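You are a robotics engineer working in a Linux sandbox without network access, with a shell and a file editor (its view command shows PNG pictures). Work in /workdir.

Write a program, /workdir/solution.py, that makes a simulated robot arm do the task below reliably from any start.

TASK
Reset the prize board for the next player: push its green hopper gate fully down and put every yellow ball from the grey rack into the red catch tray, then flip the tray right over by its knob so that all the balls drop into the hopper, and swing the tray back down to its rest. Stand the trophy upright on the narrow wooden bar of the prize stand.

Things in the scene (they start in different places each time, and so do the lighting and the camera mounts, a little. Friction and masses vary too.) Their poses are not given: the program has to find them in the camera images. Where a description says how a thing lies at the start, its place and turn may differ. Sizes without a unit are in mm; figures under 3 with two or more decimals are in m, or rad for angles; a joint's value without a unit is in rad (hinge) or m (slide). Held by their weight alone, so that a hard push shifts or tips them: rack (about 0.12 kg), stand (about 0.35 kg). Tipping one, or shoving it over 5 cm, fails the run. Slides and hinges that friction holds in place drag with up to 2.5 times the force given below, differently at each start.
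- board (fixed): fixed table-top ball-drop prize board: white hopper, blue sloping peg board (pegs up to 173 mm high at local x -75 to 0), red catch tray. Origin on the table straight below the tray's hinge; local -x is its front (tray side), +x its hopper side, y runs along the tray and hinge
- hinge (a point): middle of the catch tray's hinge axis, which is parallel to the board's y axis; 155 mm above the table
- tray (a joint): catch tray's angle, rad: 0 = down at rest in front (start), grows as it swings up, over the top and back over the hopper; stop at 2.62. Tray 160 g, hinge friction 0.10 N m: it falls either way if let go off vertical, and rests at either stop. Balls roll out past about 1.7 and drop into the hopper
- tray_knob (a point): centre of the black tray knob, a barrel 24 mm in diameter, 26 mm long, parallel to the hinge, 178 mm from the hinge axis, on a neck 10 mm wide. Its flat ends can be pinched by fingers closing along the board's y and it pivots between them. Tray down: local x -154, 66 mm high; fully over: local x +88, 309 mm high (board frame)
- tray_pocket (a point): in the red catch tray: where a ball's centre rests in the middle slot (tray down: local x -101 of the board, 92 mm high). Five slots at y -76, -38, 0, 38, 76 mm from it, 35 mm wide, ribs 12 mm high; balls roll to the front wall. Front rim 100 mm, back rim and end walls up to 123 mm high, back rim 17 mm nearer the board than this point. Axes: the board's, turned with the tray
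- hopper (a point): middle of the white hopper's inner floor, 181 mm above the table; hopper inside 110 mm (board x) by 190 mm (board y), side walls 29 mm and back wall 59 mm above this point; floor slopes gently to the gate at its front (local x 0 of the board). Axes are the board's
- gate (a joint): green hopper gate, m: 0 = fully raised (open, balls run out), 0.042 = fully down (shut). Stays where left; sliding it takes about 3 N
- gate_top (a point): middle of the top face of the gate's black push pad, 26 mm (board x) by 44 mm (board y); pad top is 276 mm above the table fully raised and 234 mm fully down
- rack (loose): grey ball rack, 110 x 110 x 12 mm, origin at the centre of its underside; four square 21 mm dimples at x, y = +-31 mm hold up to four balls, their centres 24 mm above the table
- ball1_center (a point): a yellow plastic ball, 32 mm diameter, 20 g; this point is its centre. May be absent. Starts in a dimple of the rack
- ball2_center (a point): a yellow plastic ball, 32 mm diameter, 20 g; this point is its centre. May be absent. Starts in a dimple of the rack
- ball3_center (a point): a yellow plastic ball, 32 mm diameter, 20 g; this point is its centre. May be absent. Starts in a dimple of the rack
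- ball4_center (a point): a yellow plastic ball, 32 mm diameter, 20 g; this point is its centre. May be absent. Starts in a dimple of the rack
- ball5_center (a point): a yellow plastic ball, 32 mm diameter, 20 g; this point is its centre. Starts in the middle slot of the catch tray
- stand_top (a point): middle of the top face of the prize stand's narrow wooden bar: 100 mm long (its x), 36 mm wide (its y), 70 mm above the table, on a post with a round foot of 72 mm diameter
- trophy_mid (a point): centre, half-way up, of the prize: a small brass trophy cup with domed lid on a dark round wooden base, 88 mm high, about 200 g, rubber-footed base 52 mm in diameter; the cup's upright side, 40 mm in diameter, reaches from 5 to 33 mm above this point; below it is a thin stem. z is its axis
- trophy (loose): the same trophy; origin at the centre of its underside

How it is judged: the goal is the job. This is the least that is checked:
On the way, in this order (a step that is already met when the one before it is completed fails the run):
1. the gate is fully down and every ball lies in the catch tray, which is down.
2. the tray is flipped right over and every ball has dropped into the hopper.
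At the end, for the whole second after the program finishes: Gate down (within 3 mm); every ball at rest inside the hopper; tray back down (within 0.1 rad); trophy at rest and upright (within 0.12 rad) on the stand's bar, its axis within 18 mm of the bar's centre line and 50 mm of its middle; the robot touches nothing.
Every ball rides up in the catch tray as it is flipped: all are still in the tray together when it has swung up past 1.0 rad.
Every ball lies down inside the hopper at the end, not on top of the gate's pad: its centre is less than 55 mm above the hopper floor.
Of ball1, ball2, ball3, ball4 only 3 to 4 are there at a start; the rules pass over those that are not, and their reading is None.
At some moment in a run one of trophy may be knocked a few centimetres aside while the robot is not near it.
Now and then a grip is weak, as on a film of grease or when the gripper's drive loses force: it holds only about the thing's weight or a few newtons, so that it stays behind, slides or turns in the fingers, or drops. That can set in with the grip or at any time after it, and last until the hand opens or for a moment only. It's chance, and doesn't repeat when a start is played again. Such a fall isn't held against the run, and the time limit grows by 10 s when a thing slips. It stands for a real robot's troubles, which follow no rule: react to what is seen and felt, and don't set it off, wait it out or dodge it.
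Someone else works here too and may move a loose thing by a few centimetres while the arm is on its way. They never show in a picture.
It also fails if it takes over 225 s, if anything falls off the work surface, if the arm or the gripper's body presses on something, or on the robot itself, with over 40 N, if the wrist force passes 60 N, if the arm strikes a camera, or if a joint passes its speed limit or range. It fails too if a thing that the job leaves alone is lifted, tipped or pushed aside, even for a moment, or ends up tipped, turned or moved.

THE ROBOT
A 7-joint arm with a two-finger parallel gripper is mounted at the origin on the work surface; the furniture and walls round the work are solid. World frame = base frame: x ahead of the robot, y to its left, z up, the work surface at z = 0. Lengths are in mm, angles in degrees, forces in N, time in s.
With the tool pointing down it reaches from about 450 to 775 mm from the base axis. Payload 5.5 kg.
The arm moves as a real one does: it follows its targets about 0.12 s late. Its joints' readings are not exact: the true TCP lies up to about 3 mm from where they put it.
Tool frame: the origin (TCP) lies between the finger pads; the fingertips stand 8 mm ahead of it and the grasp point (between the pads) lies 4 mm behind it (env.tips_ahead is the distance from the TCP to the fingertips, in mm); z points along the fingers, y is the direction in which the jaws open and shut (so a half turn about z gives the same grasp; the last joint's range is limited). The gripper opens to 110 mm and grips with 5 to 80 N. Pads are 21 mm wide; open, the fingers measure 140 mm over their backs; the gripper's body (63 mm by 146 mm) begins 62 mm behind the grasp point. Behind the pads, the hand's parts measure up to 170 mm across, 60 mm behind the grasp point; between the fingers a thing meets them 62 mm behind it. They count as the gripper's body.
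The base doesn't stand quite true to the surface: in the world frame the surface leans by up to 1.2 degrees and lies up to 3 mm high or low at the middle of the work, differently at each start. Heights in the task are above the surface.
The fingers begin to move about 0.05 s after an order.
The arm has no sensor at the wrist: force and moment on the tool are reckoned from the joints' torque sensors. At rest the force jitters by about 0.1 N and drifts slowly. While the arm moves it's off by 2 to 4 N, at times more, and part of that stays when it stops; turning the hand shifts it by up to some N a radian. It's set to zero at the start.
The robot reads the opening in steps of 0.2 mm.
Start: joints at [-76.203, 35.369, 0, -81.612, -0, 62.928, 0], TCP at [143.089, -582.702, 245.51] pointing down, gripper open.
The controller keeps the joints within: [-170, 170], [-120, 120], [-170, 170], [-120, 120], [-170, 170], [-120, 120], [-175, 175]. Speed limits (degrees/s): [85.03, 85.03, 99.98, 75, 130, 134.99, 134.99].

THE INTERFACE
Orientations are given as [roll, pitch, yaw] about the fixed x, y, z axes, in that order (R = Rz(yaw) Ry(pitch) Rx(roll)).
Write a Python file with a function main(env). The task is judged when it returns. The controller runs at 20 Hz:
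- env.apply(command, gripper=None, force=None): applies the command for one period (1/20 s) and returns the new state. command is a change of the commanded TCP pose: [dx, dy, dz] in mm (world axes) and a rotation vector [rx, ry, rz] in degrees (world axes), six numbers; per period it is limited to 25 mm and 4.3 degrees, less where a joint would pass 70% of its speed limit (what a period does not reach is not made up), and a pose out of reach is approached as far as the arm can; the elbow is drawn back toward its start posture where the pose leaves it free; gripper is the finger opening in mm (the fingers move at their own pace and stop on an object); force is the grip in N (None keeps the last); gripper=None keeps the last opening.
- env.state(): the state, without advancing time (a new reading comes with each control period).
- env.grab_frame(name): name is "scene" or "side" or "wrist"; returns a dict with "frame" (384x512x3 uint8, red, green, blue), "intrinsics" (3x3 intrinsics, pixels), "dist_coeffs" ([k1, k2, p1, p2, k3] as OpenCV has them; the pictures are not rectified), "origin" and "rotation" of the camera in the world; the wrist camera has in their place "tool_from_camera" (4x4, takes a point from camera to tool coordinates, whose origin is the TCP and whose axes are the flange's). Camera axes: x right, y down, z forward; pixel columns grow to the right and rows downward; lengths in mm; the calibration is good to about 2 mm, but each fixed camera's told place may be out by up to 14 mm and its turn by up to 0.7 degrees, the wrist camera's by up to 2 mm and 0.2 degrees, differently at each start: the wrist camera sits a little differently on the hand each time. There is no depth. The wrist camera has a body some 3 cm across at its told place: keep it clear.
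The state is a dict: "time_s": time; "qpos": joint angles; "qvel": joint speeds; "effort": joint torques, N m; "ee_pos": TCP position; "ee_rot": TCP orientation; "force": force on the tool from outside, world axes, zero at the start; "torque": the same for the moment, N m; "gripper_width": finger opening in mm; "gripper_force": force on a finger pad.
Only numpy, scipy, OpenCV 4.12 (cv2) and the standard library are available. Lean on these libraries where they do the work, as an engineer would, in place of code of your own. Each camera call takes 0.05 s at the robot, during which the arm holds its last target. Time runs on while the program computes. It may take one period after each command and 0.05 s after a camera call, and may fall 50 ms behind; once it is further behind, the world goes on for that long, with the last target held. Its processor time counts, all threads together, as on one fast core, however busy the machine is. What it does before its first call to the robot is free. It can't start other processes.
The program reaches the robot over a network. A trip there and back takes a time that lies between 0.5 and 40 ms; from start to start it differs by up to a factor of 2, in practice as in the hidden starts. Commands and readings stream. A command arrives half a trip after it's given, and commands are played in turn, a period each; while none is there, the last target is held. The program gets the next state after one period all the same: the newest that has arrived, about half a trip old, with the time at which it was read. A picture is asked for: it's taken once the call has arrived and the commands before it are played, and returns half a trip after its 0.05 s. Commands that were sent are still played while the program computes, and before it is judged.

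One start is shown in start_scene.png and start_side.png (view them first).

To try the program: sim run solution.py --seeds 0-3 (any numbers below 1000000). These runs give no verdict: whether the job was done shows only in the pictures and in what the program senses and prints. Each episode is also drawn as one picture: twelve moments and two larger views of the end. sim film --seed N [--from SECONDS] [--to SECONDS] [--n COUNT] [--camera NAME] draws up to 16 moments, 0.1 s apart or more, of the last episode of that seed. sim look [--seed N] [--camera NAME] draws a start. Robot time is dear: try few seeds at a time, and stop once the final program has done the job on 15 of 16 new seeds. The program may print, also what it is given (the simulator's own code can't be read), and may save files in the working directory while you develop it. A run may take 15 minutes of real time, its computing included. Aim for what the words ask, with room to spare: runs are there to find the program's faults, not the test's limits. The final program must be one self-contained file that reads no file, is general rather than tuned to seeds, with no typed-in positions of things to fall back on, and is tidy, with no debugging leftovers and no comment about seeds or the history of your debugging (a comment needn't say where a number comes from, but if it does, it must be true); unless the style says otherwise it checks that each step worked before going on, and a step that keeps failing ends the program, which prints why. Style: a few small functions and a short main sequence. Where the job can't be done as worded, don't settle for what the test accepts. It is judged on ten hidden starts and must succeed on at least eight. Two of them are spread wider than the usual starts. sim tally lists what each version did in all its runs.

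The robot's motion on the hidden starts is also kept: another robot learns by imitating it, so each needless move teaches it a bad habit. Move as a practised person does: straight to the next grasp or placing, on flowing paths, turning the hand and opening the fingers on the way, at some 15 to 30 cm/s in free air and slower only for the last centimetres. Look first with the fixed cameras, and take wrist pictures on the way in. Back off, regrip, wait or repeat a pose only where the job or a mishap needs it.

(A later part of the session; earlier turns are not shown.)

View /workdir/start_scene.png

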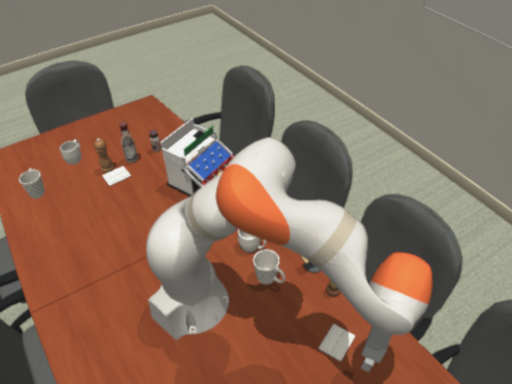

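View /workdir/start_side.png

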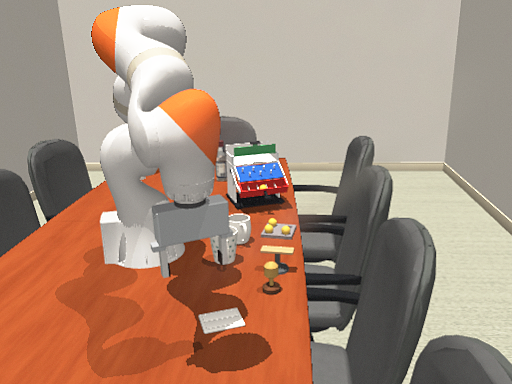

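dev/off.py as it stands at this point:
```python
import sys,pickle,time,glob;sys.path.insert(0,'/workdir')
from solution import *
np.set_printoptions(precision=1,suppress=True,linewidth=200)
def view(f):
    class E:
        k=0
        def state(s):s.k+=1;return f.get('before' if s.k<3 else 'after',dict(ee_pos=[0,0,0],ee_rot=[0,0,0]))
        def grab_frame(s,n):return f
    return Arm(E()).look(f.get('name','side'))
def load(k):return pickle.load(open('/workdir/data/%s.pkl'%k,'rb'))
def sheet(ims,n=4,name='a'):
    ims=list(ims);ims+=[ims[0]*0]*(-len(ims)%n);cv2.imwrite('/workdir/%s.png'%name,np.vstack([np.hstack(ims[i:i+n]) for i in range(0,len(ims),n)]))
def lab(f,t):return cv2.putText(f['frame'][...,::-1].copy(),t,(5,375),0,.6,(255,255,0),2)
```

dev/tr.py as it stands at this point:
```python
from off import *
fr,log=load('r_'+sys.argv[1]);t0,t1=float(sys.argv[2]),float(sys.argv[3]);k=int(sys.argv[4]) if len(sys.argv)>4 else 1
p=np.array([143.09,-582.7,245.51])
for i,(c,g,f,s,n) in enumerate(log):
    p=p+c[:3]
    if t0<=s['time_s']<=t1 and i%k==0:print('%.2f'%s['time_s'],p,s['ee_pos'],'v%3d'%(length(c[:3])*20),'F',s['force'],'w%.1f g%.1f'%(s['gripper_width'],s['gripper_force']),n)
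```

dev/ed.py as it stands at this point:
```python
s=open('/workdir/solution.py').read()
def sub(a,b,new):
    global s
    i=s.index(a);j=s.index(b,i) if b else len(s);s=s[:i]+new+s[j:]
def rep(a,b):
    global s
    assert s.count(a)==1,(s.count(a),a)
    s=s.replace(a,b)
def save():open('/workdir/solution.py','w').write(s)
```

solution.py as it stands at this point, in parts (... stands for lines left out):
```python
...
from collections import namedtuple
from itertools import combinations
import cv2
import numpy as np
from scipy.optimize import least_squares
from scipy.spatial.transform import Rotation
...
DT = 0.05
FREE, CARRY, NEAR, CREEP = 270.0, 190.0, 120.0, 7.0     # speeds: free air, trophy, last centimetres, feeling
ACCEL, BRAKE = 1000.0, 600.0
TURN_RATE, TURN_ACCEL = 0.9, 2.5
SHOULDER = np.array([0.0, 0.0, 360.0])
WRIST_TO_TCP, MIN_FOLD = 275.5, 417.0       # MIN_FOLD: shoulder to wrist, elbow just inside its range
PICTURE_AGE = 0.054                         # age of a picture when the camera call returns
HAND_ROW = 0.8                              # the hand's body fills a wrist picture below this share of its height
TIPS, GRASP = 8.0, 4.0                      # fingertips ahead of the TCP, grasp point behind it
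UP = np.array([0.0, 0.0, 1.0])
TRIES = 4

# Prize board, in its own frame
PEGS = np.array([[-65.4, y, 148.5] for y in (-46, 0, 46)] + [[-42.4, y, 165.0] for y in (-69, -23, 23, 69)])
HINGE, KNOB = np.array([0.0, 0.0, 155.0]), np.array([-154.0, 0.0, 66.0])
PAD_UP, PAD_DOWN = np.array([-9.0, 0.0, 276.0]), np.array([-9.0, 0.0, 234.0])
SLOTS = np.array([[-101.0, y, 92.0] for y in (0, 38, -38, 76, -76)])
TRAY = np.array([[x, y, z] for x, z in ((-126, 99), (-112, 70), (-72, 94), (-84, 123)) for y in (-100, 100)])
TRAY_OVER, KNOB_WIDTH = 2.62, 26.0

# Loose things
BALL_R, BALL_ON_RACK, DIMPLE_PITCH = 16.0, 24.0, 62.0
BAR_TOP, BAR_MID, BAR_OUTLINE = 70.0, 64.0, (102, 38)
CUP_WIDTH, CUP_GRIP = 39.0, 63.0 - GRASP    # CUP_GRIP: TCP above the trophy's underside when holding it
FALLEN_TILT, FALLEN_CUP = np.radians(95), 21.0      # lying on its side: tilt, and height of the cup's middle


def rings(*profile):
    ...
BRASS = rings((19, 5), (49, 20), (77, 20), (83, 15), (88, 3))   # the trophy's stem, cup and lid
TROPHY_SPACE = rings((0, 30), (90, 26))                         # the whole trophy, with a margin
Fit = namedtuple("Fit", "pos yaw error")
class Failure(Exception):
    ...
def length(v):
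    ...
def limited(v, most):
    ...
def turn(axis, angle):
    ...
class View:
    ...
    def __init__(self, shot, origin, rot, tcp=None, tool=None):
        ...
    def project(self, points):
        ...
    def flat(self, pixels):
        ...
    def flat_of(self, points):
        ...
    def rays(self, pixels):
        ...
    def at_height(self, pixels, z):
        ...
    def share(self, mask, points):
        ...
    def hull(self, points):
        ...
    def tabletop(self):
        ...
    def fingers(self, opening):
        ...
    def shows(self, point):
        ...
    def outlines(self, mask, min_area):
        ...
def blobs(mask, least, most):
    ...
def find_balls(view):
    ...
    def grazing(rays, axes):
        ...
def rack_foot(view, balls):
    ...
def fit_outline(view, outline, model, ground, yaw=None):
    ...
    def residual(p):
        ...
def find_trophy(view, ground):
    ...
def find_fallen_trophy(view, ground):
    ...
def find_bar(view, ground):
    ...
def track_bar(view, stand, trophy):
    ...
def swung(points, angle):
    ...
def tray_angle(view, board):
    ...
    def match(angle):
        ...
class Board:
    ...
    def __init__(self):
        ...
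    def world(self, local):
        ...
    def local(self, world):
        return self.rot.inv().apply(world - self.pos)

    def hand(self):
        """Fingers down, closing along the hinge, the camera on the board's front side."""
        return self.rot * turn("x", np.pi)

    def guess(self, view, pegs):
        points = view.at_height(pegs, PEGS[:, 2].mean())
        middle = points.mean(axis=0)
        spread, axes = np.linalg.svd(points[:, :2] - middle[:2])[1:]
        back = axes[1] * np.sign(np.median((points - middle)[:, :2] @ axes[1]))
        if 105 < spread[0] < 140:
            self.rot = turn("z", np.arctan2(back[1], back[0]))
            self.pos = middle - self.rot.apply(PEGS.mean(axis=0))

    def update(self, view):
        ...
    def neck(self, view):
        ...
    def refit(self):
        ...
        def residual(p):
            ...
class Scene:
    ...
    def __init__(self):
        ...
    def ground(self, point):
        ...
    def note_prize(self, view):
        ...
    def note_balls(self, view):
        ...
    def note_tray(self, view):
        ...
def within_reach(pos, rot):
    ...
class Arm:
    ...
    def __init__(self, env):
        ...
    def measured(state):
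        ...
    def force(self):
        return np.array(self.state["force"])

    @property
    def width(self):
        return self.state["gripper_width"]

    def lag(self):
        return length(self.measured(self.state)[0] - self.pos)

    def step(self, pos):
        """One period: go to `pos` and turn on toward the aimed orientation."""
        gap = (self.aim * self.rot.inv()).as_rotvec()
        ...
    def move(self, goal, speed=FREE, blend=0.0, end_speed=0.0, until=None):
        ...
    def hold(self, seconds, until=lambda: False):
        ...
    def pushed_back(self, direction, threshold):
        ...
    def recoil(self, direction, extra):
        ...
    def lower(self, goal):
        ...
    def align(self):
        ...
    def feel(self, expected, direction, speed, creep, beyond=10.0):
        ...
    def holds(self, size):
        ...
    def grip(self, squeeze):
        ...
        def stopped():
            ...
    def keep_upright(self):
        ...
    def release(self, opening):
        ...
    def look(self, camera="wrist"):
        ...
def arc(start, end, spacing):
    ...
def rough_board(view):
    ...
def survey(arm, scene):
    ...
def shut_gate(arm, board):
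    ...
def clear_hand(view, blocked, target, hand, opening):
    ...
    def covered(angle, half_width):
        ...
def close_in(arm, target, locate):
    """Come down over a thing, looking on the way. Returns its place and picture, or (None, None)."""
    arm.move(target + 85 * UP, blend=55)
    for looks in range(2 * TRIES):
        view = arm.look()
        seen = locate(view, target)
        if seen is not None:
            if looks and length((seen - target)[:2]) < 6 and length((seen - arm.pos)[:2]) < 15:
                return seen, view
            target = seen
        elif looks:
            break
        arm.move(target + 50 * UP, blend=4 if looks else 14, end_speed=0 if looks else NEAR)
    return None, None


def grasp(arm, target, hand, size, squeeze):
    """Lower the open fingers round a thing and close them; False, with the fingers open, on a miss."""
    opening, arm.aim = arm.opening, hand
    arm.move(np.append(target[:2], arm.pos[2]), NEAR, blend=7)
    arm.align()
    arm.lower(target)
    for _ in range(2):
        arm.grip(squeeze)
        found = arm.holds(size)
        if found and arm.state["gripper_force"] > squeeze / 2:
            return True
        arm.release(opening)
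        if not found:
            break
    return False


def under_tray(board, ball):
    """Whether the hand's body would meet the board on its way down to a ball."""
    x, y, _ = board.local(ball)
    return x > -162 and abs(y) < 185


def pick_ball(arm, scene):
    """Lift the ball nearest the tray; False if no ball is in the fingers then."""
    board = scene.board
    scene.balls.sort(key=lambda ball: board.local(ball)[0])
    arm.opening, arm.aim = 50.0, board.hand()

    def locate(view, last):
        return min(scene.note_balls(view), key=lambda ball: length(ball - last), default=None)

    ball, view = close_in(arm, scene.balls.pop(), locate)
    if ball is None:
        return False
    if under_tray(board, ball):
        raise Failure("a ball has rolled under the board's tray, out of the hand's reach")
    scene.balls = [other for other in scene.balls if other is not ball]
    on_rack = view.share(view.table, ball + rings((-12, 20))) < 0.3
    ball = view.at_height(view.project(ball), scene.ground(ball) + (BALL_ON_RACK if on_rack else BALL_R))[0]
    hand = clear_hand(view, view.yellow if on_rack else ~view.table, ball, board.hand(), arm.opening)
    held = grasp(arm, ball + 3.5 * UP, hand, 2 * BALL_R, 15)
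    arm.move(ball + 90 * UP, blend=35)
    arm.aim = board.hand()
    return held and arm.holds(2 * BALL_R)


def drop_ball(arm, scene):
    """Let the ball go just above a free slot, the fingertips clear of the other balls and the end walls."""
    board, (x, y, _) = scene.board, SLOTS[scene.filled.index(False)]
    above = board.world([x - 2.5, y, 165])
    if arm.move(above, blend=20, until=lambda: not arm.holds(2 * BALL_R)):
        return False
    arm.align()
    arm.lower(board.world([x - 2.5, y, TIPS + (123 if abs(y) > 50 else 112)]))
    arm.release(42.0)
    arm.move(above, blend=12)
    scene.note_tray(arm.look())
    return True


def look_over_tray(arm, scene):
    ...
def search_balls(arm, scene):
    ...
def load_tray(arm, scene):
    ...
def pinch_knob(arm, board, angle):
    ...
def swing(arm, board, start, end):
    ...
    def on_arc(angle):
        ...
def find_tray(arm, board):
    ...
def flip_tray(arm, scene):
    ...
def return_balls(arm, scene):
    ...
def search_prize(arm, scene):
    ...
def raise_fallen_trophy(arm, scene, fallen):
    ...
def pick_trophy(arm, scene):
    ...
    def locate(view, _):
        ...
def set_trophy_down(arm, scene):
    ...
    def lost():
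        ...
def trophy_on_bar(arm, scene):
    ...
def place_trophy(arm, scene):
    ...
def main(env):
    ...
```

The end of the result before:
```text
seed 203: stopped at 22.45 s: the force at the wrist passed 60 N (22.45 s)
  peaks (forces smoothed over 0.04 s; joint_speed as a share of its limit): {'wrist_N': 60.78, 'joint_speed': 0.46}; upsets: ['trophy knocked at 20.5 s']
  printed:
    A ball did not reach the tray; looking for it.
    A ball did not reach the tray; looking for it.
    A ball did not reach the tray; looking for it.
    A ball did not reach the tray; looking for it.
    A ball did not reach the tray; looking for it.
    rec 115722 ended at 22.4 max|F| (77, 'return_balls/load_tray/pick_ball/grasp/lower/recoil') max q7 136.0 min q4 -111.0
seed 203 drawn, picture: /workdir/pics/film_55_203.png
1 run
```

```bash
cd /workdir/dev; python3 - <<'E'
from off import *
fr,log=load('r_115722');sc=Scene();ims=[]
for i,f in enumerate(fr):
    if f['name']!='wrist':continue
    v=view(f)
    if f['tag']=='survey':sc.note_prize(v)
    if f['tag'] in('survey','shut_gate'):sc.board.update(v)
    if f['tag']=='look_over_tray':sc.note_tray(v)
    s=sc.note_balls(v) if f['tag']!='shut_gate' else None
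    print(i,f['tag'],'%.1f'%f['after']['time_s'],'tcp',v.tcp,'raw',np.array(find_balls(v)).tolist().__len__(),[b for b in find_balls(v)],'\n    seen',s,'\n    feet',sc.feet,sc.board.pos)
    ims.append(cv2.resize(lab(f,'%d %s'%(i,f['tag'])),(400,300)))
print(sc.board.rot.as_euler('xyz',degrees=True),sc.board.world(KNOB))
sheet(ims[:16],4)
E
python3 tr.py 115722 21.5 23 2
```

View /workdir/a.png

```text
1 survey 1.1 tcp [ 310.3 -476.4  261. ] raw 1 [array([ 299.2, -366.6,  136.9])] 
    seen [] 
    feet {'trophy': array([ 293.8, -326.5,   11.8])} None
2 survey 1.9 tcp [ 439.8 -311.2  278.4] raw 1 [array([ 324.1, -333.9,  143.2])] 
    seen [] 
    feet {'trophy': array([ 293. , -319.9,    8. ])} None
3 survey 2.9 tcp [499.9 -90.8 298.3] raw 5 [array([458.9, 128.6,  45.2]), array([517.3, 122.4,  42.2]), array([448.3,  77.1,  34.4]), array([508.2,  67.8,  35.4]), array([ 340.2, -283.1,  152.1])] 
    seen [array([457.6, 135.8,  36.2]), array([517.3, 127.1,  36.2]), array([448.6,  76. ,  36.2]), array([508.2,  67.4,  36.2])] 
    feet {'trophy': array([ 296.2, -310.9,   12.2])} None
4 survey 4.0 tcp [444.5 182.5 324.2] raw 5 [array([415.4, 218.6, 103.3]), array([452.9, 145.2,  29.8]), array([513.4, 136. ,  30.5]), array([443.5,  84.6,  28.9]), array([504.3,  75.2,  27.9])] 
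    seen [array([452.8, 145.6,  26.3]), array([513.9, 136.3,  26.4]), array([443.4,  84.6,  27.6]), array([504.3,  75.2,  27.6])] 
    feet {'trophy': array([ 296.2, -310.9,   12.2])} [421.8 322.9  -0.4]
5 shut_gate 4.5 tcp [424.2 290.6 320.7] raw 4 [array([413. , 220.2,  97.9]), array([452.7, 142.9,  18.6]), array([513.8, 134.2,  23.3]), array([442.8,  82.6,  23.9])] 
    seen None 
    feet {'trophy': array([ 296.2, -310.9,   12.2])} [422.9 321.9   2.3]
6 close_in 8.0 tcp [443.4 195.8 168.2] raw 5 [array([414.8, 216.4,  94. ]), array([453.1, 142. ,  23.4]), array([514.1, 132.6,  24.5]), array([443.7,  81. ,  23.3]), array([504.8,  71.6,  23.8])] 
    seen [array([453.1, 142. ,  23.7]), array([514.5, 132.7,  23. ]), array([443.6,  81.1,  24. ]), array([504.9,  71.5,  23.4])] 
    feet {'trophy': array([ 296.2, -310.9,   12.2]), 'rack': array([479.1, 106.8,  -1. ])} [422.9 321.9   2.3]
7 close_in 8.3 tcp [450.8 156.1 103.6] raw 4 [array([453.2, 143.4,  23.2]), array([514.4, 133.9,  24.2]), array([443.7,  82.2,  24.5]), array([504.7,  72.8,  25.3])] 
    seen [array([453.1, 143.1,  24. ]), array([514.7, 134.1,  23.4]), array([443.7,  82.2,  24.3]), array([505.2,  72.8,  23.7])] 
    feet {'trophy': array([ 296.2, -310.9,   12.2]), 'rack': array([479.1, 107.4,  -0.6])} [422.9 321.9   2.3]
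8 look_over_tray 10.1 tcp [407.8 163.8 268.1] raw 5 [array([413.6, 216.2, 101.2]), array([453.2, 143.3,  26.8]), array([512.8, 133.4,  31.3]), array([443.4,  82.4,  28.7]), array([505. ,  72.8,  26.6])] 
    seen [array([453.6, 143.7,  24. ]), array([515.4, 134.5,  23.4]), array([444. ,  82.4,  24.3]), array([505.8,  72.8,  23.7])] 
    feet {'trophy': array([ 296.2, -310.9,   12.2]), 'rack': array([479.1, 107.4,  -0.6])} [422.9 321.9   2.3]
9 close_in 10.8 tcp [434.6 152.3 175.2] raw 5 [array([415.5, 217.2,  93.1]), array([453.8, 142.6,  24.4]), array([514.4, 133.1,  25.4]), array([444.4,  81.9,  24.4]), array([505.5,  72.5,  24.5])] 
    seen [array([453.9, 142.8,  23.6]), array([515.2, 133.7,  23. ]), array([444.4,  81.9,  23.9]), array([505.8,  72.5,  23.4])] 
    feet {'trophy': array([ 296.2, -310.9,   12.2]), 'rack': array([479.6, 107.6,  -1. ])} [422.9 321.9   2.3]
10 close_in 11.1 tcp [449.7 145.1 101.4] raw 4 [array([453.1, 142.4,  26.9]), array([514.1, 133.7,  25.7]), array([443.8,  82.1,  25.1]), array([505.1,  72.7,  24.9])] 
    seen [array([453.3, 143.4,  24.4]), array([514.9, 134.3,  23.8]), array([443.9,  82.2,  24.7]), array([505.3,  72.8,  24.2])] 
    feet {'trophy': array([ 296.2, -310.9,   12.2]), 'rack': array([479.4, 107.9,  -0.2])} [422.9 321.9   2.3]
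11 look_over_tray 12.9 tcp [407.9 163.7 267.8] raw 5 [array([413.6, 216. , 101.6]), array([453.1, 143.2,  27. ]), array([512.8, 133.4,  31.3]), array([443.4,  82.3,  28.9]), array([505. ,  72.8,  26.6])] 
    seen [array([453.6, 143.6,  24.4]), array([515.2, 134.4,  23.8]), array([443.9,  82.4,  24.7]), array([505.7,  72.7,  24.2])] 
    feet {'trophy': array([ 296.2, -310.9,   12.2]), 'rack': array([479.4, 107.9,  -0.2])} [422.9 321.9   2.3]
12 close_in 13.6 tcp [433.8 152.6 178. ] raw 5 [array([414.8, 217.3,  95.3]), array([453.3, 142.9,  26.3]), array([513.9, 133.4,  27.2]), array([443.8,  82.2,  26.3]), array([504.9,  72.8,  26.5])] 
    seen [array([453.5, 143.3,  24.7]), array([514.9, 134.1,  24.1]), array([443.9,  82.2,  25. ]), array([505.5,  72.8,  24.5])] 
    feet {'trophy': array([ 296.2, -310.9,   12.2]), 'rack': array([479.4, 108. ,   0.2])} [422.9 321.9   2.3]
13 close_in 13.9 tcp [449.5 145.4 100.6] raw 4 [array([453.3, 142.3,  25.1]), array([514.3, 133.5,  24.3]), array([444.1,  82. ,  23.5]), array([505.2,  72.6,  23.5])] 
    seen [array([453.4, 142.7,  24.1]), array([514.6, 133.7,  23.5]), array([444.1,  81.9,  24.5]), array([505.1,  72.6,  23.9])] 
    feet {'trophy': array([ 296.2, -310.9,   12.2]), 'rack': array([479.4, 108. ,  -0.5])} [422.9 321.9   2.3]
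14 look_over_tray 15.7 tcp [407.8 163.7 267.9] raw 5 [array([413.6, 216. , 101.6]), array([453.2, 143.2,  26.9]), array([512.8, 133.4,  31.3]), array([443.4,  82.3,  28.8]), array([505. ,  72.8,  26.4])] 
    seen [array([453.6, 143.7,  24.1]), array([515.3, 134.5,  23.5]), array([444. ,  82.3,  24.5]), array([505.8,  72.7,  23.9])] 
    feet {'trophy': array([ 296.2, -310.9,   12.2]), 'rack': array([479.4, 108. ,  -0.5])} [422.9 321.9   2.3]
15 close_in 16.4 tcp [433.8 152.6 177.8] raw 5 [array([414.8, 217.3,  95.3]), array([453.3, 142.9,  26.3]), array([513.8, 133.4,  27.4]), array([443.8,  82.1,  26.3]), array([504.9,  72.8,  26.5])] 
    seen [array([453.5, 143.4,  24.6]), array([515. , 134.2,  24. ]), array([443.9,  82.2,  24.9]), array([505.5,  72.8,  24.4])] 
    feet {'trophy': array([ 296.2, -310.9,   12.2]), 'rack': array([479.4, 108. ,   0.1])} [422.9 321.9   2.3]
16 close_in 16.7 tcp [449.6 145.4 100.4] raw 4 [array([453.3, 142.3,  25.1]), array([514.2, 133.4,  24.5]), array([444.1,  82. ,  23.4]), array([505.2,  72.6,  23.5])] 
    seen [array([453.4, 142.7,  24.1]), array([514.6, 133.8,  23.5]), array([444.1,  81.9,  24.4]), array([505.1,  72.6,  23.9])] 
    feet {'trophy': array([ 296.2, -310.9,   12.2]), 'rack': array([479.4, 108. ,  -0.5])} [422.9 321.9   2.3]
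17 look_over_tray 18.5 tcp [408.  163.7 267.5] raw 5 [array([413.6, 215.8, 101.5]), array([453.3, 143.1,  26.7]), array([513. , 133.3,  30.8]), array([443.5,  82.3,  28.5]), array([505.2,  72.7,  26. ])] 
    seen [array([453.7, 143.6,  24.1]), array([515.4, 134.4,  23.5]), array([444.1,  82.3,  24.4]), array([505.8,  72.7,  23.9])] 
    feet {'trophy': array([ 296.2, -310.9,   12.2]), 'rack': array([479.4, 108. ,  -0.5])} [422.9 321.9   2.3]
18 close_in 19.1 tcp [434.4 152.3 175.9] raw 5 [array([415.3, 217. ,  93.5]), array([453.8, 142.6,  24.5]), array([514.5, 133.2,  25.2]), array([444.4,  81.9,  24.4]), array([505.5,  72.5,  24.3])] 
    seen [array([453.9, 142.8,  23.8]), array([515.2, 133.7,  23.1]), array([444.4,  81.9,  24.1]), array([505.7,  72.5,  23.5])] 
    feet {'trophy': array([ 296.2, -310.9,   12.2]), 'rack': array([479.7, 107.9,  -0.9])} [422.9 321.9   2.3]
19 close_in 19.5 tcp [449.8 145.  100.4] raw 4 [array([453.3, 142.2,  25.3]), array([514.4, 133.5,  24. ]), array([444.1,  82. ,  23.6]), array([505.3,  72.6,  23.3])] 
    seen [array([453.4, 142.8,  23.7]), array([514.8, 133.9,  23. ]), array([444.1,  81.9,  24. ]), array([505.3,  72.6,  23.4])] 
    feet {'trophy': array([ 296.2, -310.9,   12.2]), 'rack': array([479.6, 107.9,  -1. ])} [422.9 321.9   2.3]
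20 look_over_tray 21.3 tcp [408.  163.7 267.4] raw 5 [array([413.6, 215.7, 101.8]), array([453.3, 143.2,  26.4]), array([513. , 133.3,  30.8]), array([443.5,  82.3,  28.4]), array([505.2,  72.7,  25.9])] 
    seen [array([453.8, 143.6,  23.7]), array([515.5, 134.4,  23. ]), array([444.1,  82.3,  24. ]), array([506. ,  72.6,  23.4])] 
    feet {'trophy': array([ 296.2, -310.9,   12.2]), 'rack': array([479.6, 107.9,  -1. ])} [422.9 321.9   2.3]
21 close_in 21.9 tcp [434.3 152.4 176.1] raw 5 [array([415.3, 217.2,  93.1]), array([453.8, 142.7,  24.3]), array([514.6, 133.2,  25. ]), array([444.4,  81.9,  24.5]), array([505.4,  72.5,  24.5])] 
    seen [array([453.9, 142.9,  23.5]), array([515.3, 133.7,  22.8]), array([444.4,  81.9,  23.8]), array([505.8,  72.5,  23.2])] 
    feet {'trophy': array([ 296.2, -310.9,   12.2]), 'rack': array([479.8, 107.9,  -1.2])} [422.9 321.9   2.3]
22 close_in 22.3 tcp [449.5 145.2 102.1] raw 4 [array([453. , 142.4,  27. ]), array([514.1, 133.6,  26. ]), array([443.8,  82.1,  25.3]), array([505.1,  72.7,  24.9])] 
    seen [array([453.3, 143.4,  24.3]), array([514.9, 134.4,  23.7]), array([443.9,  82.2,  24.6]), array([505.3,  72.8,  24.1])] 
    feet {'trophy': array([ 296.2, -310.9,   12.2]), 'rack': array([479.5, 108. ,  -0.3])} [422.9 321.9   2.3]
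[-0.5  0.3 84.8] [408.5 169.   69.2]
21.57 [419.2 158.7 226.6] [412.1 162.  251.8] v269 F [-2.9  1.   2.4] w51.3 g0.0 return_balls/load_tray/pick_ball/close_in/move
21.68 [426.7 155.4 200.9] [418.7 159.3 229.8] v270 F [-2.8  0.4  0.4] w50.1 g0.0 return_balls/load_tray/pick_ball/close_in/move
21.77 [434.3 152.1 175.2] [426.  156.1 204.7] v269 F [-0.9  1.3  0.7] w50.1 g0.0 return_balls/load_tray/pick_ball/close_in/move
21.88 [441.4 149.  150.7] [433.4 152.8 179.1] v245 F [-1.   0.8 -0.6] w50.1 g0.0 return_balls/load_tray/pick_ball/close_in/move
22.04 [445.7 146.9 124.1] [441.6 149.  148.9] v270 F [-2.1  2.5  2.9] w50.1 g0.0 return_balls/load_tray/pick_ball/close_in/move
22.14 [449.8 144.9  98.7] [445.6 147.3 127.2] v245 F [-0.9  1.6  1.7] w50.1 g0.0 return_balls/load_tray/pick_ball/close_in/move
22.24 [453.  143.4  79.4] [449.4 145.3 103. ] v180 F [-2.3  1.3 -1.5] w50.1 g0.0 return_balls/load_tray/pick_ball/close_in/move
22.40 [453.3 143.3  66.7] [452.7 143.5  79.7] v120 F [-2.7 -7.3 21.1] w50.1 g8.5 return_balls/load_tray/pick_ball/grasp/lower/move
```

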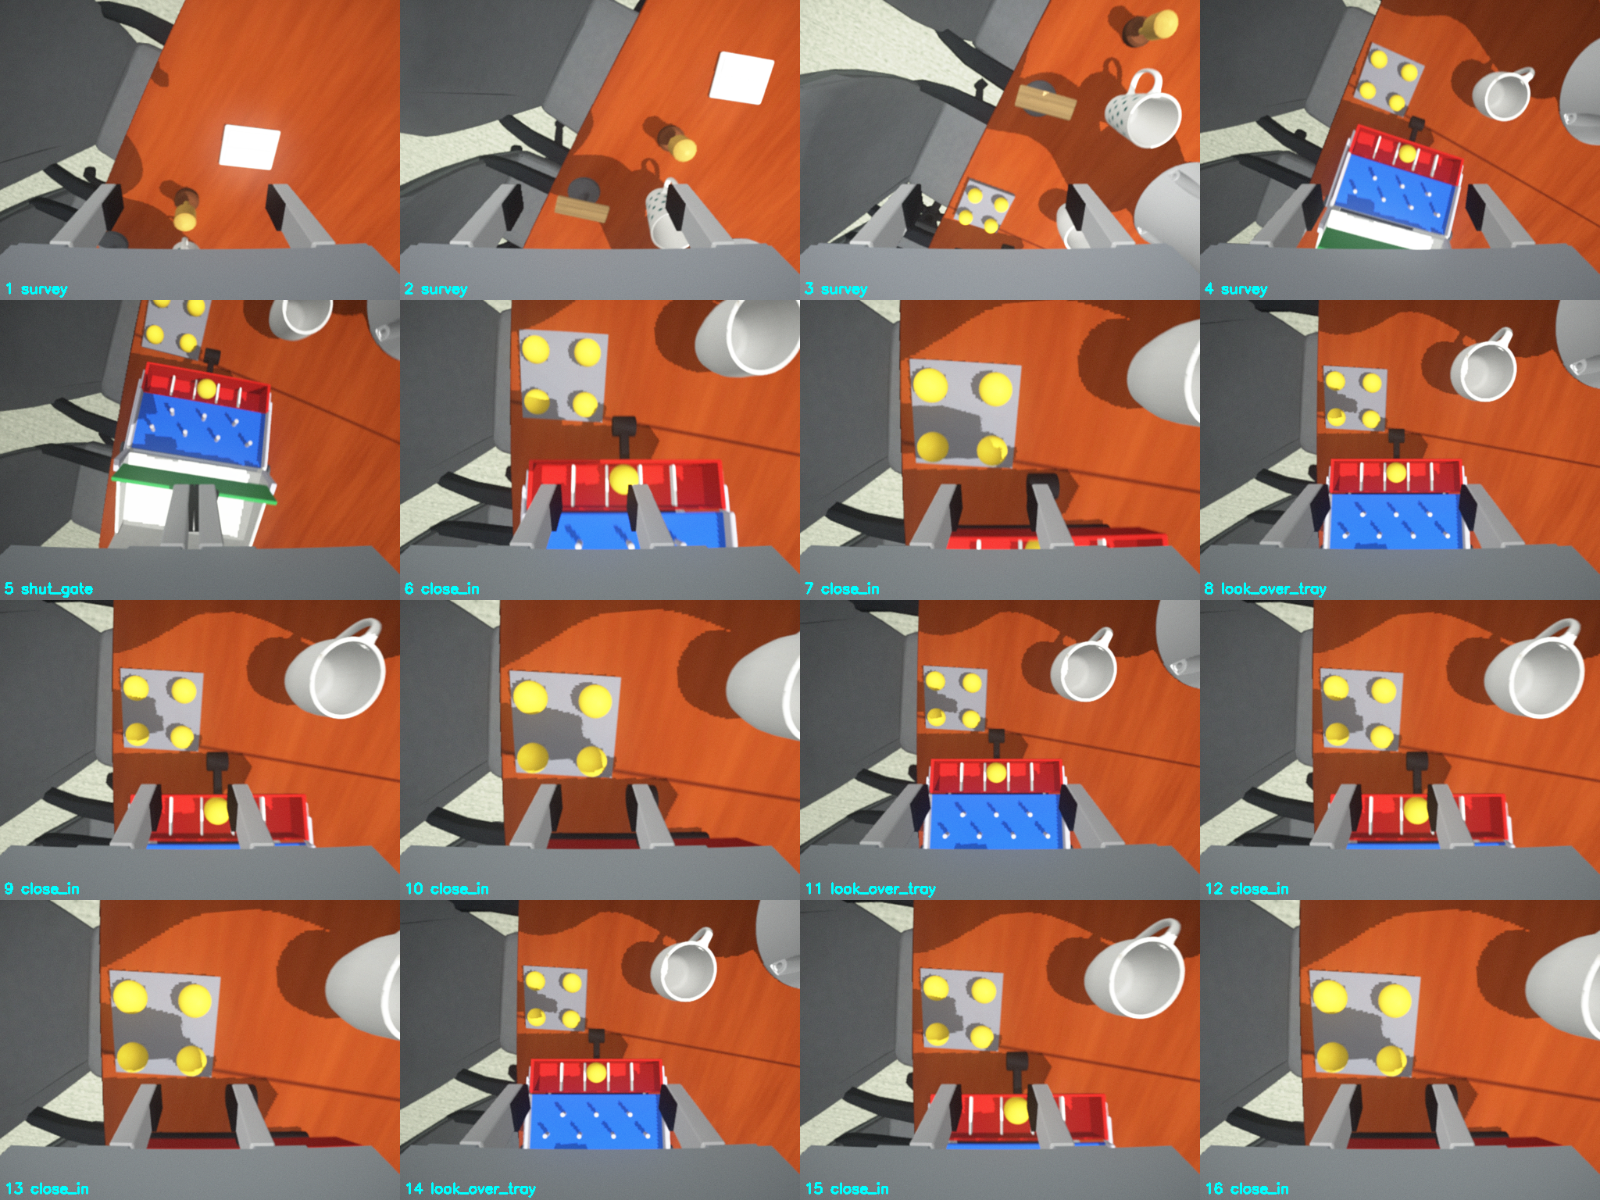

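```bash
cd /workdir/dev; python3 - <<'E'
from off import *
R=[]
for n in sorted(glob.glob('../data/r_*')+glob.glob('../data/old/r_*')):
    fr,log=pickle.load(open(n,'rb'));sc=Scene()
    for f in fr:
        if f['name']=='wrist' and f['tag'] in('survey','shut_gate'):v=view(f);sc.board.update(v);sc.note_balls(v)
    w=[f for f in fr if f['tag']=='close_in']
    if not w or sc.board.pos is None:continue
    s=sc.note_balls(view(w[0]))
    if len(s)<3:continue
    a,b=max(combinations(s,2),key=lambda p:length(p[0]-p[1]));c=(a+b)/2
    l=sorted([sc.board.local(x)[:2] for x in s],key=lambda p:-p[0])
    print(n[-10:-4],'board',sc.board.pos[:2],sc.board.rot.as_euler('xyz',degrees=True)[2].round(),'rack',c[:2],'local',sc.board.local(c)[:2],'near',l[0],l[1])
E
```

```bash
cd /workdir; sim film --seed 203 --from 8 --to 9 --n 2 --camera side; sim --help | head -30
```

```text
102472 board [472.4 271.7] 87.0 rack [448.8 -24.8] local [-297.2    9.6] near [-263.2  -18.1] [-269.6   43.8]
103369 board [423.4 403. ] 81.0 rack [458.4  52.7] local [-341.6  -86.9] near [-315.9  -51.5] [-367.3 -122.4]
109808 board [398.2 349.6] 87.0 rack [481.3 105.2] local [-240.5  -94.2] near [-207.1  -65.8] [-212.1 -127.6]
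111569 board [451.1 354.6] 84.0 rack [441.5  37.5] local [-316.9  -21.5] near [-278.   -41.8] [-337.3  -60.5]
123229 board [430.9 401.3] 82.0 rack [455.8 111.4] local [-283.9  -62.9] near [-249.5  -35.9] [-256.9  -97.4]
123336 board [459.8 358.5] 83.0 rack [455.3 -38.5] local [-395.   -41.1] near [-355.9  -61.1] [-375.1   -2. ]
125064 board [457.4 266.4] 86.0 rack [447.1  27.5] local [-238.9   -7.3] near [-206.2   21.7] [-209.8  -40.1]
126088 board [470.7 291.5] 96.0 rack [454.7 -13.6] local [-301.8   47.7] near [-270.3   17.2] [-271.3   79.2]
126690 board [473.8 283.9] 94.0 rack [456.2   8.6] local [-273.6   38. ] near [-237.9   12.7] [-248.3   73.8]
129555 board [415.4 239.7] 97.0 rack [451.7 -18.4] local [-260.9   -4.3] near [-236.1  -40.5] [-285.8   31.8]
131467 board [444.3 378.8] 94.0 rack [453.8  89.3] local [-289.4   12.5] near [-251.2   -8.9] [-310.7  -25.8]
135244 board [461.4 372.3] 86.0 rack [447.5 111.8] local [-261.    -6.3] near [-226.8   21.1] [-233.6  -40.5]
136122 board [420.8 338.3] 87.0 rack [455.4 -45.7] local [-381.9  -55.8] near [-344.   -77.8] [-403.9  -93.8]
_86736 board [411.6 275. ] 91.0 rack [455.8  45.6] local [-230.6  -38.7] near [-194.9  -13.3] [-205.6  -74.8]
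_91501 board [474.7 361.5] 82.0 rack [459.7 -13.5] local [-373.8  -34.7] near [-338.1  -60. ] [-348.5    1.1]
_94305 board [469.5 399.2] 85.0 rack [456.4  98.5] local [-300.4  -13.4] near [-260.7  -32.1] [-281.8   26.3]
108449 board [373.1 398.6] 96.0 rack [457.6 -42.7] local [-447.6  -38.7] near [-417.1  -70.2] [-478.1   -7.3]
113670 board [473.9 292.2] 92.0 rack [449.8  11.1] local [-280.6   31.4] near [-246.5   58.7] [-253.3   -3. ]
115572 board [476.7 354.9] 81.0 rack [460.7 -10.9] local [-363.7  -40.2] near [-323.2  -56.9] [-346.8    0.3]
115722 board [422.9 321.9] 85.0 rack [479.1 106.7] local [-209.4  -75.5] near [-176.6  -46.5] [-180.4 -108.4]
126843 board [415.3 397.7] 90.0 rack [440.6  22.7] local [-374.9  -26.3] near [-332.7  -38.3] [-386.8  -68.5]
131790 board [410.9 430.1] 83.0 rack [471.3  39.4] local [-380.2 -108.1] near [-346.7  -79.8] [-408.6  -74.6]
136333 board [421.9 292. ] 86.0 rack [456.2 -19.1] local [-308.1  -54.9] near [-274.3  -82.5] [-280.4  -20.9]
```

```text
picture: /workdir/pics/part_7_203.png
usage: sim [-h] {run,look,film,tally} ...

positional arguments:
  {run,look,film,tally}

options:
  -h, --help            show this help message and exit
```

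View /workdir/pics/part_7_203.png

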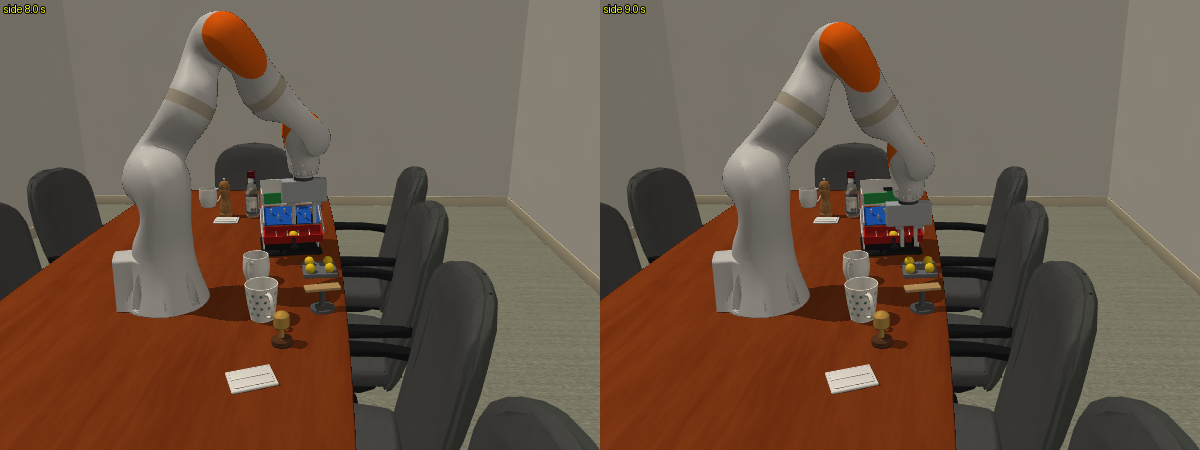

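```bash
cd /workdir/dev; python3 - <<'E'
from off import *
ims=[]
for n in sorted(glob.glob('../data/r_*')+glob.glob('../data/old/r_*')):
    fr,log=pickle.load(open(n,'rb'));sc=Scene()
    for f in fr:
        if f['name']=='wrist' and f['tag'] in('survey','shut_gate'):
            v=view(f);sc.board.update(v);sc.note_balls(v);sc.note_prize(v)
            if f['tag']=='survey':last=v
    w=[f for f in fr if f['tag']=='close_in']
    if not w or sc.board.pos is None:continue
    s=sc.note_balls(view(w[0]))
    if len(s)<3 or not sc.stand:continue
    d=min(length(np.maximum(abs(turn('z',-sc.stand.yaw).apply(b-sc.stand.pos)[:2])-[50,18],0)) for b in s)
    print(n[-10:-4],'stand',sc.stand.pos[:2],'bar-ball',round(d),'min ball x',round(min(b[0] for b in s)))
    g=np.dstack(np.meshgrid(np.arange(180,560,1.5),np.arange(200,-160,-1.5)))
    px=last.project(np.insert(g.reshape(-1,2),2,80,axis=1)).reshape(g.shape).astype(np.float32)
    im=cv2.remap(last.rgb[...,::-1].astype(np.uint8),px,None,cv2.INTER_LINEAR)
    for b in s:
        c=np.array([b[0]-180,200-b[1]])/1.5;cv2.rectangle(im,tuple((c-[57,21]).astype(int)),tuple((c+[57,21]).astype(int)),(255,0,0))
    ims.append(im)
sheet(ims,6)
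E
```

View /workdir/a.png

```text
102472 stand [ 334.7 -385. ] bar-ball 320 min ball x 416
103369 stand [ 389.  -301.9] bar-ball 283 min ball x 427
109808 stand [418.5 -94.9] bar-ball 147 min ball x 447
111569 stand [ 359.1 -250.3] bar-ball 239 min ball x 418
123229 stand [ 418.7 -123.2] bar-ball 174 min ball x 418
123336 stand [ 385.5 -249.7] bar-ball 163 min ball x 419
126088 stand [ 404.9 -191.2] bar-ball 111 min ball x 420
126690 stand [ 354.8 -275. ] bar-ball 232 min ball x 419
129555 stand [ 270.2 -332.8] bar-ball 269 min ball x 419
130069 stand [ 376.5 -240.3] bar-ball 136 min ball x 423
131467 stand [ 377.  -272.7] bar-ball 297 min ball x 435
135244 stand [ 302.3 -365.8] bar-ball 416 min ball x 411
136122 stand [ 342.5 -423.6] bar-ball 315 min ball x 431
_86736 stand [ 307.9 -329.4] bar-ball 335 min ball x 420
_91501 stand [ 351.8 -254.3] bar-ball 186 min ball x 428
_94305 stand [ 382.5 -286. ] bar-ball 328 min ball x 419
108449 stand [ 281.2 -327.7] bar-ball 271 min ball x 430
113670 stand [ 378.7 -363.5] bar-ball 302 min ball x 416
115572 stand [ 346.6 -383.6] bar-ball 321 min ball x 423
115722 stand [ 431.6 -154.9] bar-ball 210 min ball x 444
126843 stand [ 367.9 -300.9] bar-ball 270 min ball x 429
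131790 stand [ 402.6 -205.3] bar-ball 179 min ball x 435
136333 stand [ 347.7 -273.1] bar-ball 205 min ball x 424
```

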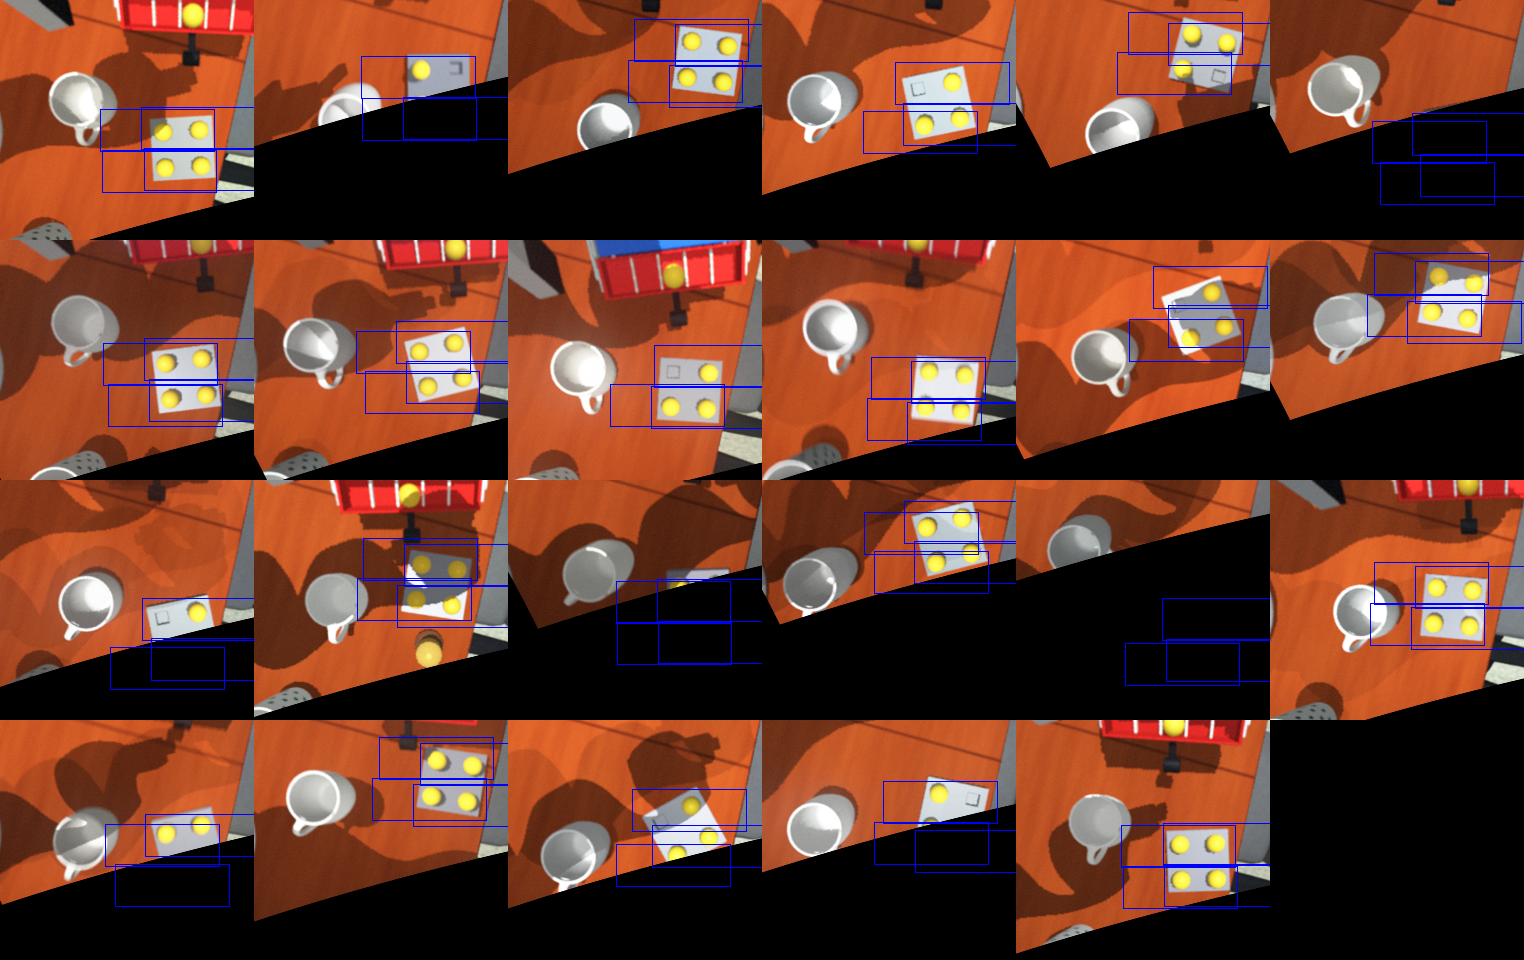

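```bash
cd /workdir/dev && cp ../solution.py v18.py && python3 - <<'E'
from ed import *
rep('''UP = np.array([0.0, 0.0, 1.0])
''','''HAND_SPACE = (14, 44, TIPS), (19, 19, TIPS), (36, 90, -58)      # fingers, held ball, body: bounds on |x|, |y|, z
UP = np.array([0.0, 0.0, 1.0])
''')
rep('''TRAY_OVER, KNOB_WIDTH = 2.62, 26.0
''','''TRAY_OVER, KNOB_WIDTH = 2.62, 26.0
BULK = np.array([[x, y, 99] for x in range(-126, 130, 32) for y in range(-105, 106, 35)]     # board at rim height
                + [KNOB + [12 * np.cos(a), y, 12 * np.sin(a)] for a in np.arange(16) * np.pi / 8 for y in (-13, 13)])
''')
rep('''    def guess(self, view, pegs):''','''    def admits(self, tcp, hand):
        """Whether the hand can come and go along its own axis without meeting the knob or the tray."""
        x, y, z = hand.inv().apply(self.world(BULK) - tcp).T
        return not any(np.any((abs(x) < a) & (abs(y) < b) & (z < c)) for a, b, c in HAND_SPACE)

    def reach_under(self, ball, hand):
        """TCP and hand for a ball, the hand leant away from the board as little as will do, 45 degrees at most."""
        for lean in np.radians(np.arange(0, 46, 5)):
            tcp = ball + (3.5 + 4 * np.sin(lean)) * UP      # keeps the fingertips' corners off the rack
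            leant = self.rot * turn("y", -lean) * self.rot.inv() * hand
            if self.admits(tcp, leant):
                break
        return tcp, leant

    def guess(self, view, pegs):''')
rep('''    def lag(self):''','''    @property
    def back(self):
        """The way back along the aimed hand's axis, per unit of height."""
        axis = self.aim.apply(UP)
        return axis / axis[2]

    def abreast(self, target):
        """The point at the hand's height from which its axis leads to a target."""
        return target + self.back * (self.pos - target)[2]

    def lag(self):''')
rep('''    arm.move(target + 85 * UP, blend=55)''','''    arm.move(target + 85 * arm.back, blend=55)''')
rep('''length((seen - arm.pos)[:2]) < 15''','''length(arm.abreast(seen) - arm.pos) < 15''')
rep('''arm.move(target + 50 * UP, blend=4''','''arm.move(target + 50 * arm.back, blend=4''')
rep('''arm.move(np.append(target[:2], arm.pos[2]), NEAR, blend=7)''','''arm.move(arm.abreast(target), NEAR, blend=7)''')
sub('def under_tray','def drop_ball','''def pick_ball(arm, scene):
    """Lift the ball nearest the tray; False if no ball is in the fingers then."""
    board = scene.board
    scene.balls.sort(key=lambda ball: board.local(ball)[0])
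    arm.opening, arm.aim = 50.0, board.reach_under(scene.balls[-1], board.hand())[1]

    def locate(view, last):
        ball = min(scene.note_balls(view), key=lambda ball: length(ball - last), default=None)
        arm.aim = board.reach_under(last if ball is None else ball, board.hand())[1]
        return ball

    ball, view = close_in(arm, scene.balls.pop(), locate)
    if ball is None:
        return False
    scene.balls = [other for other in scene.balls if other is not ball]
    on_rack = view.share(view.table, ball + rings((-12, 20))) < 0.3
    ball = view.at_height(view.project(ball), scene.ground(ball) + (BALL_ON_RACK if on_rack else BALL_R))[0]
    blocked = view.yellow if on_rack else ~view.table
    tcp, hand = board.reach_under(ball, clear_hand(view, blocked, ball, board.hand(), arm.opening))
    if not board.admits(tcp, hand):
        raise Failure("a ball lies under the board's tray or knob, out of the hand's reach")
    held = grasp(arm, tcp, hand, 2 * BALL_R, 15)
    arm.move(ball + 90 * arm.back, blend=35)
    arm.aim = board.hand()
    return held and arm.holds(2 * BALL_R)


''')
save()
E
python3 - <<'E'
from off import *
b=Board();b.pos=np.zeros(3);b.rot=Rotation.identity()
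print('     ',*['%4d'%y for y in range(0,220,15)])
for x in range(-195,-90,5):
    r=[]
    for y in range(0,220,15):
        t,h=b.reach_under(np.array([x,y,24.]),b.hand());r.append('%4d'%round(np.degrees(np.arccos(-h.apply(UP)[2]))) if b.admits(t,h) else '   -')
    print('%5d'%x,*r)
t0=time.time();b.reach_under(np.array([-150,0,24.]),b.hand());print(time.time()-t0)
E
awk 'length>118{print FNR}' ../solution.py
```

```text
         0   15   30   45   60   75   90  105  120  135  150  165  180  195  210
 -195    0    0    0    0    0    0    0    0    0    0    0    0    0    0    0
 -190    0    0    0    0    0    0    0    0    0    0    0    0    0    0    0
 -185    0    0    0    0    0    0    0    0    0    0    0    0    0    0    0
 -180   10   10   10    0    0    0    0    0    0    0    0    0    0    0    0
 -175   20   20   20   10    0    0    0    0    0    0    0    0    0    0    0
 -170   30   30   30   20    0    0    0    0    0    0    0    0    0    0    0
 -165   40   40   40   30    0    0    0    0    0    0    0    0    0    0    0
 -160    -    -    -   40    5    5    5    5    5    5    5    5    5    0    0
 -155    -    -    -    -   10   10   10   10   10   10   10   10   10    0    0
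 -150    -    -    -    -   15   15   15   15   15   15   15   15   15    0    0
 -145    -    -    -    -   15   15   15   15   15   15   15   15   15    0    0
 -140    -    -    -    -   20   20   20   20   20   20   20   20   20    0    0
 -135    -    -    -    -   25   25   25   25   25   25   25   25   25    0    0
 -130    -    -    -    -   30   30   30   30   30   30   30   30   30    0    0
 -125    -    -    -    -   45   45   45   35   35   35   35   35   35    0    0
 -120    -    -    -    -    -    -    -   40   40   40   40   40   40    0    0
 -115    -    -    -    -    -    -    -   45   45   45   45   45   45    0    0
 -110    -    -    -    -    -    -    -   45   45   45   45   45   45    0    0
 -105    -    -    -    -    -    -    -    -    -    -    -    -    -    0    0
 -100    -    -    -    -    -    -    -    -    -    -    -    -    -    0    0
  -95    -    -    -    -    -    -    -    -    -    -    -    -    -    0    0
0.0010492801666259766
```

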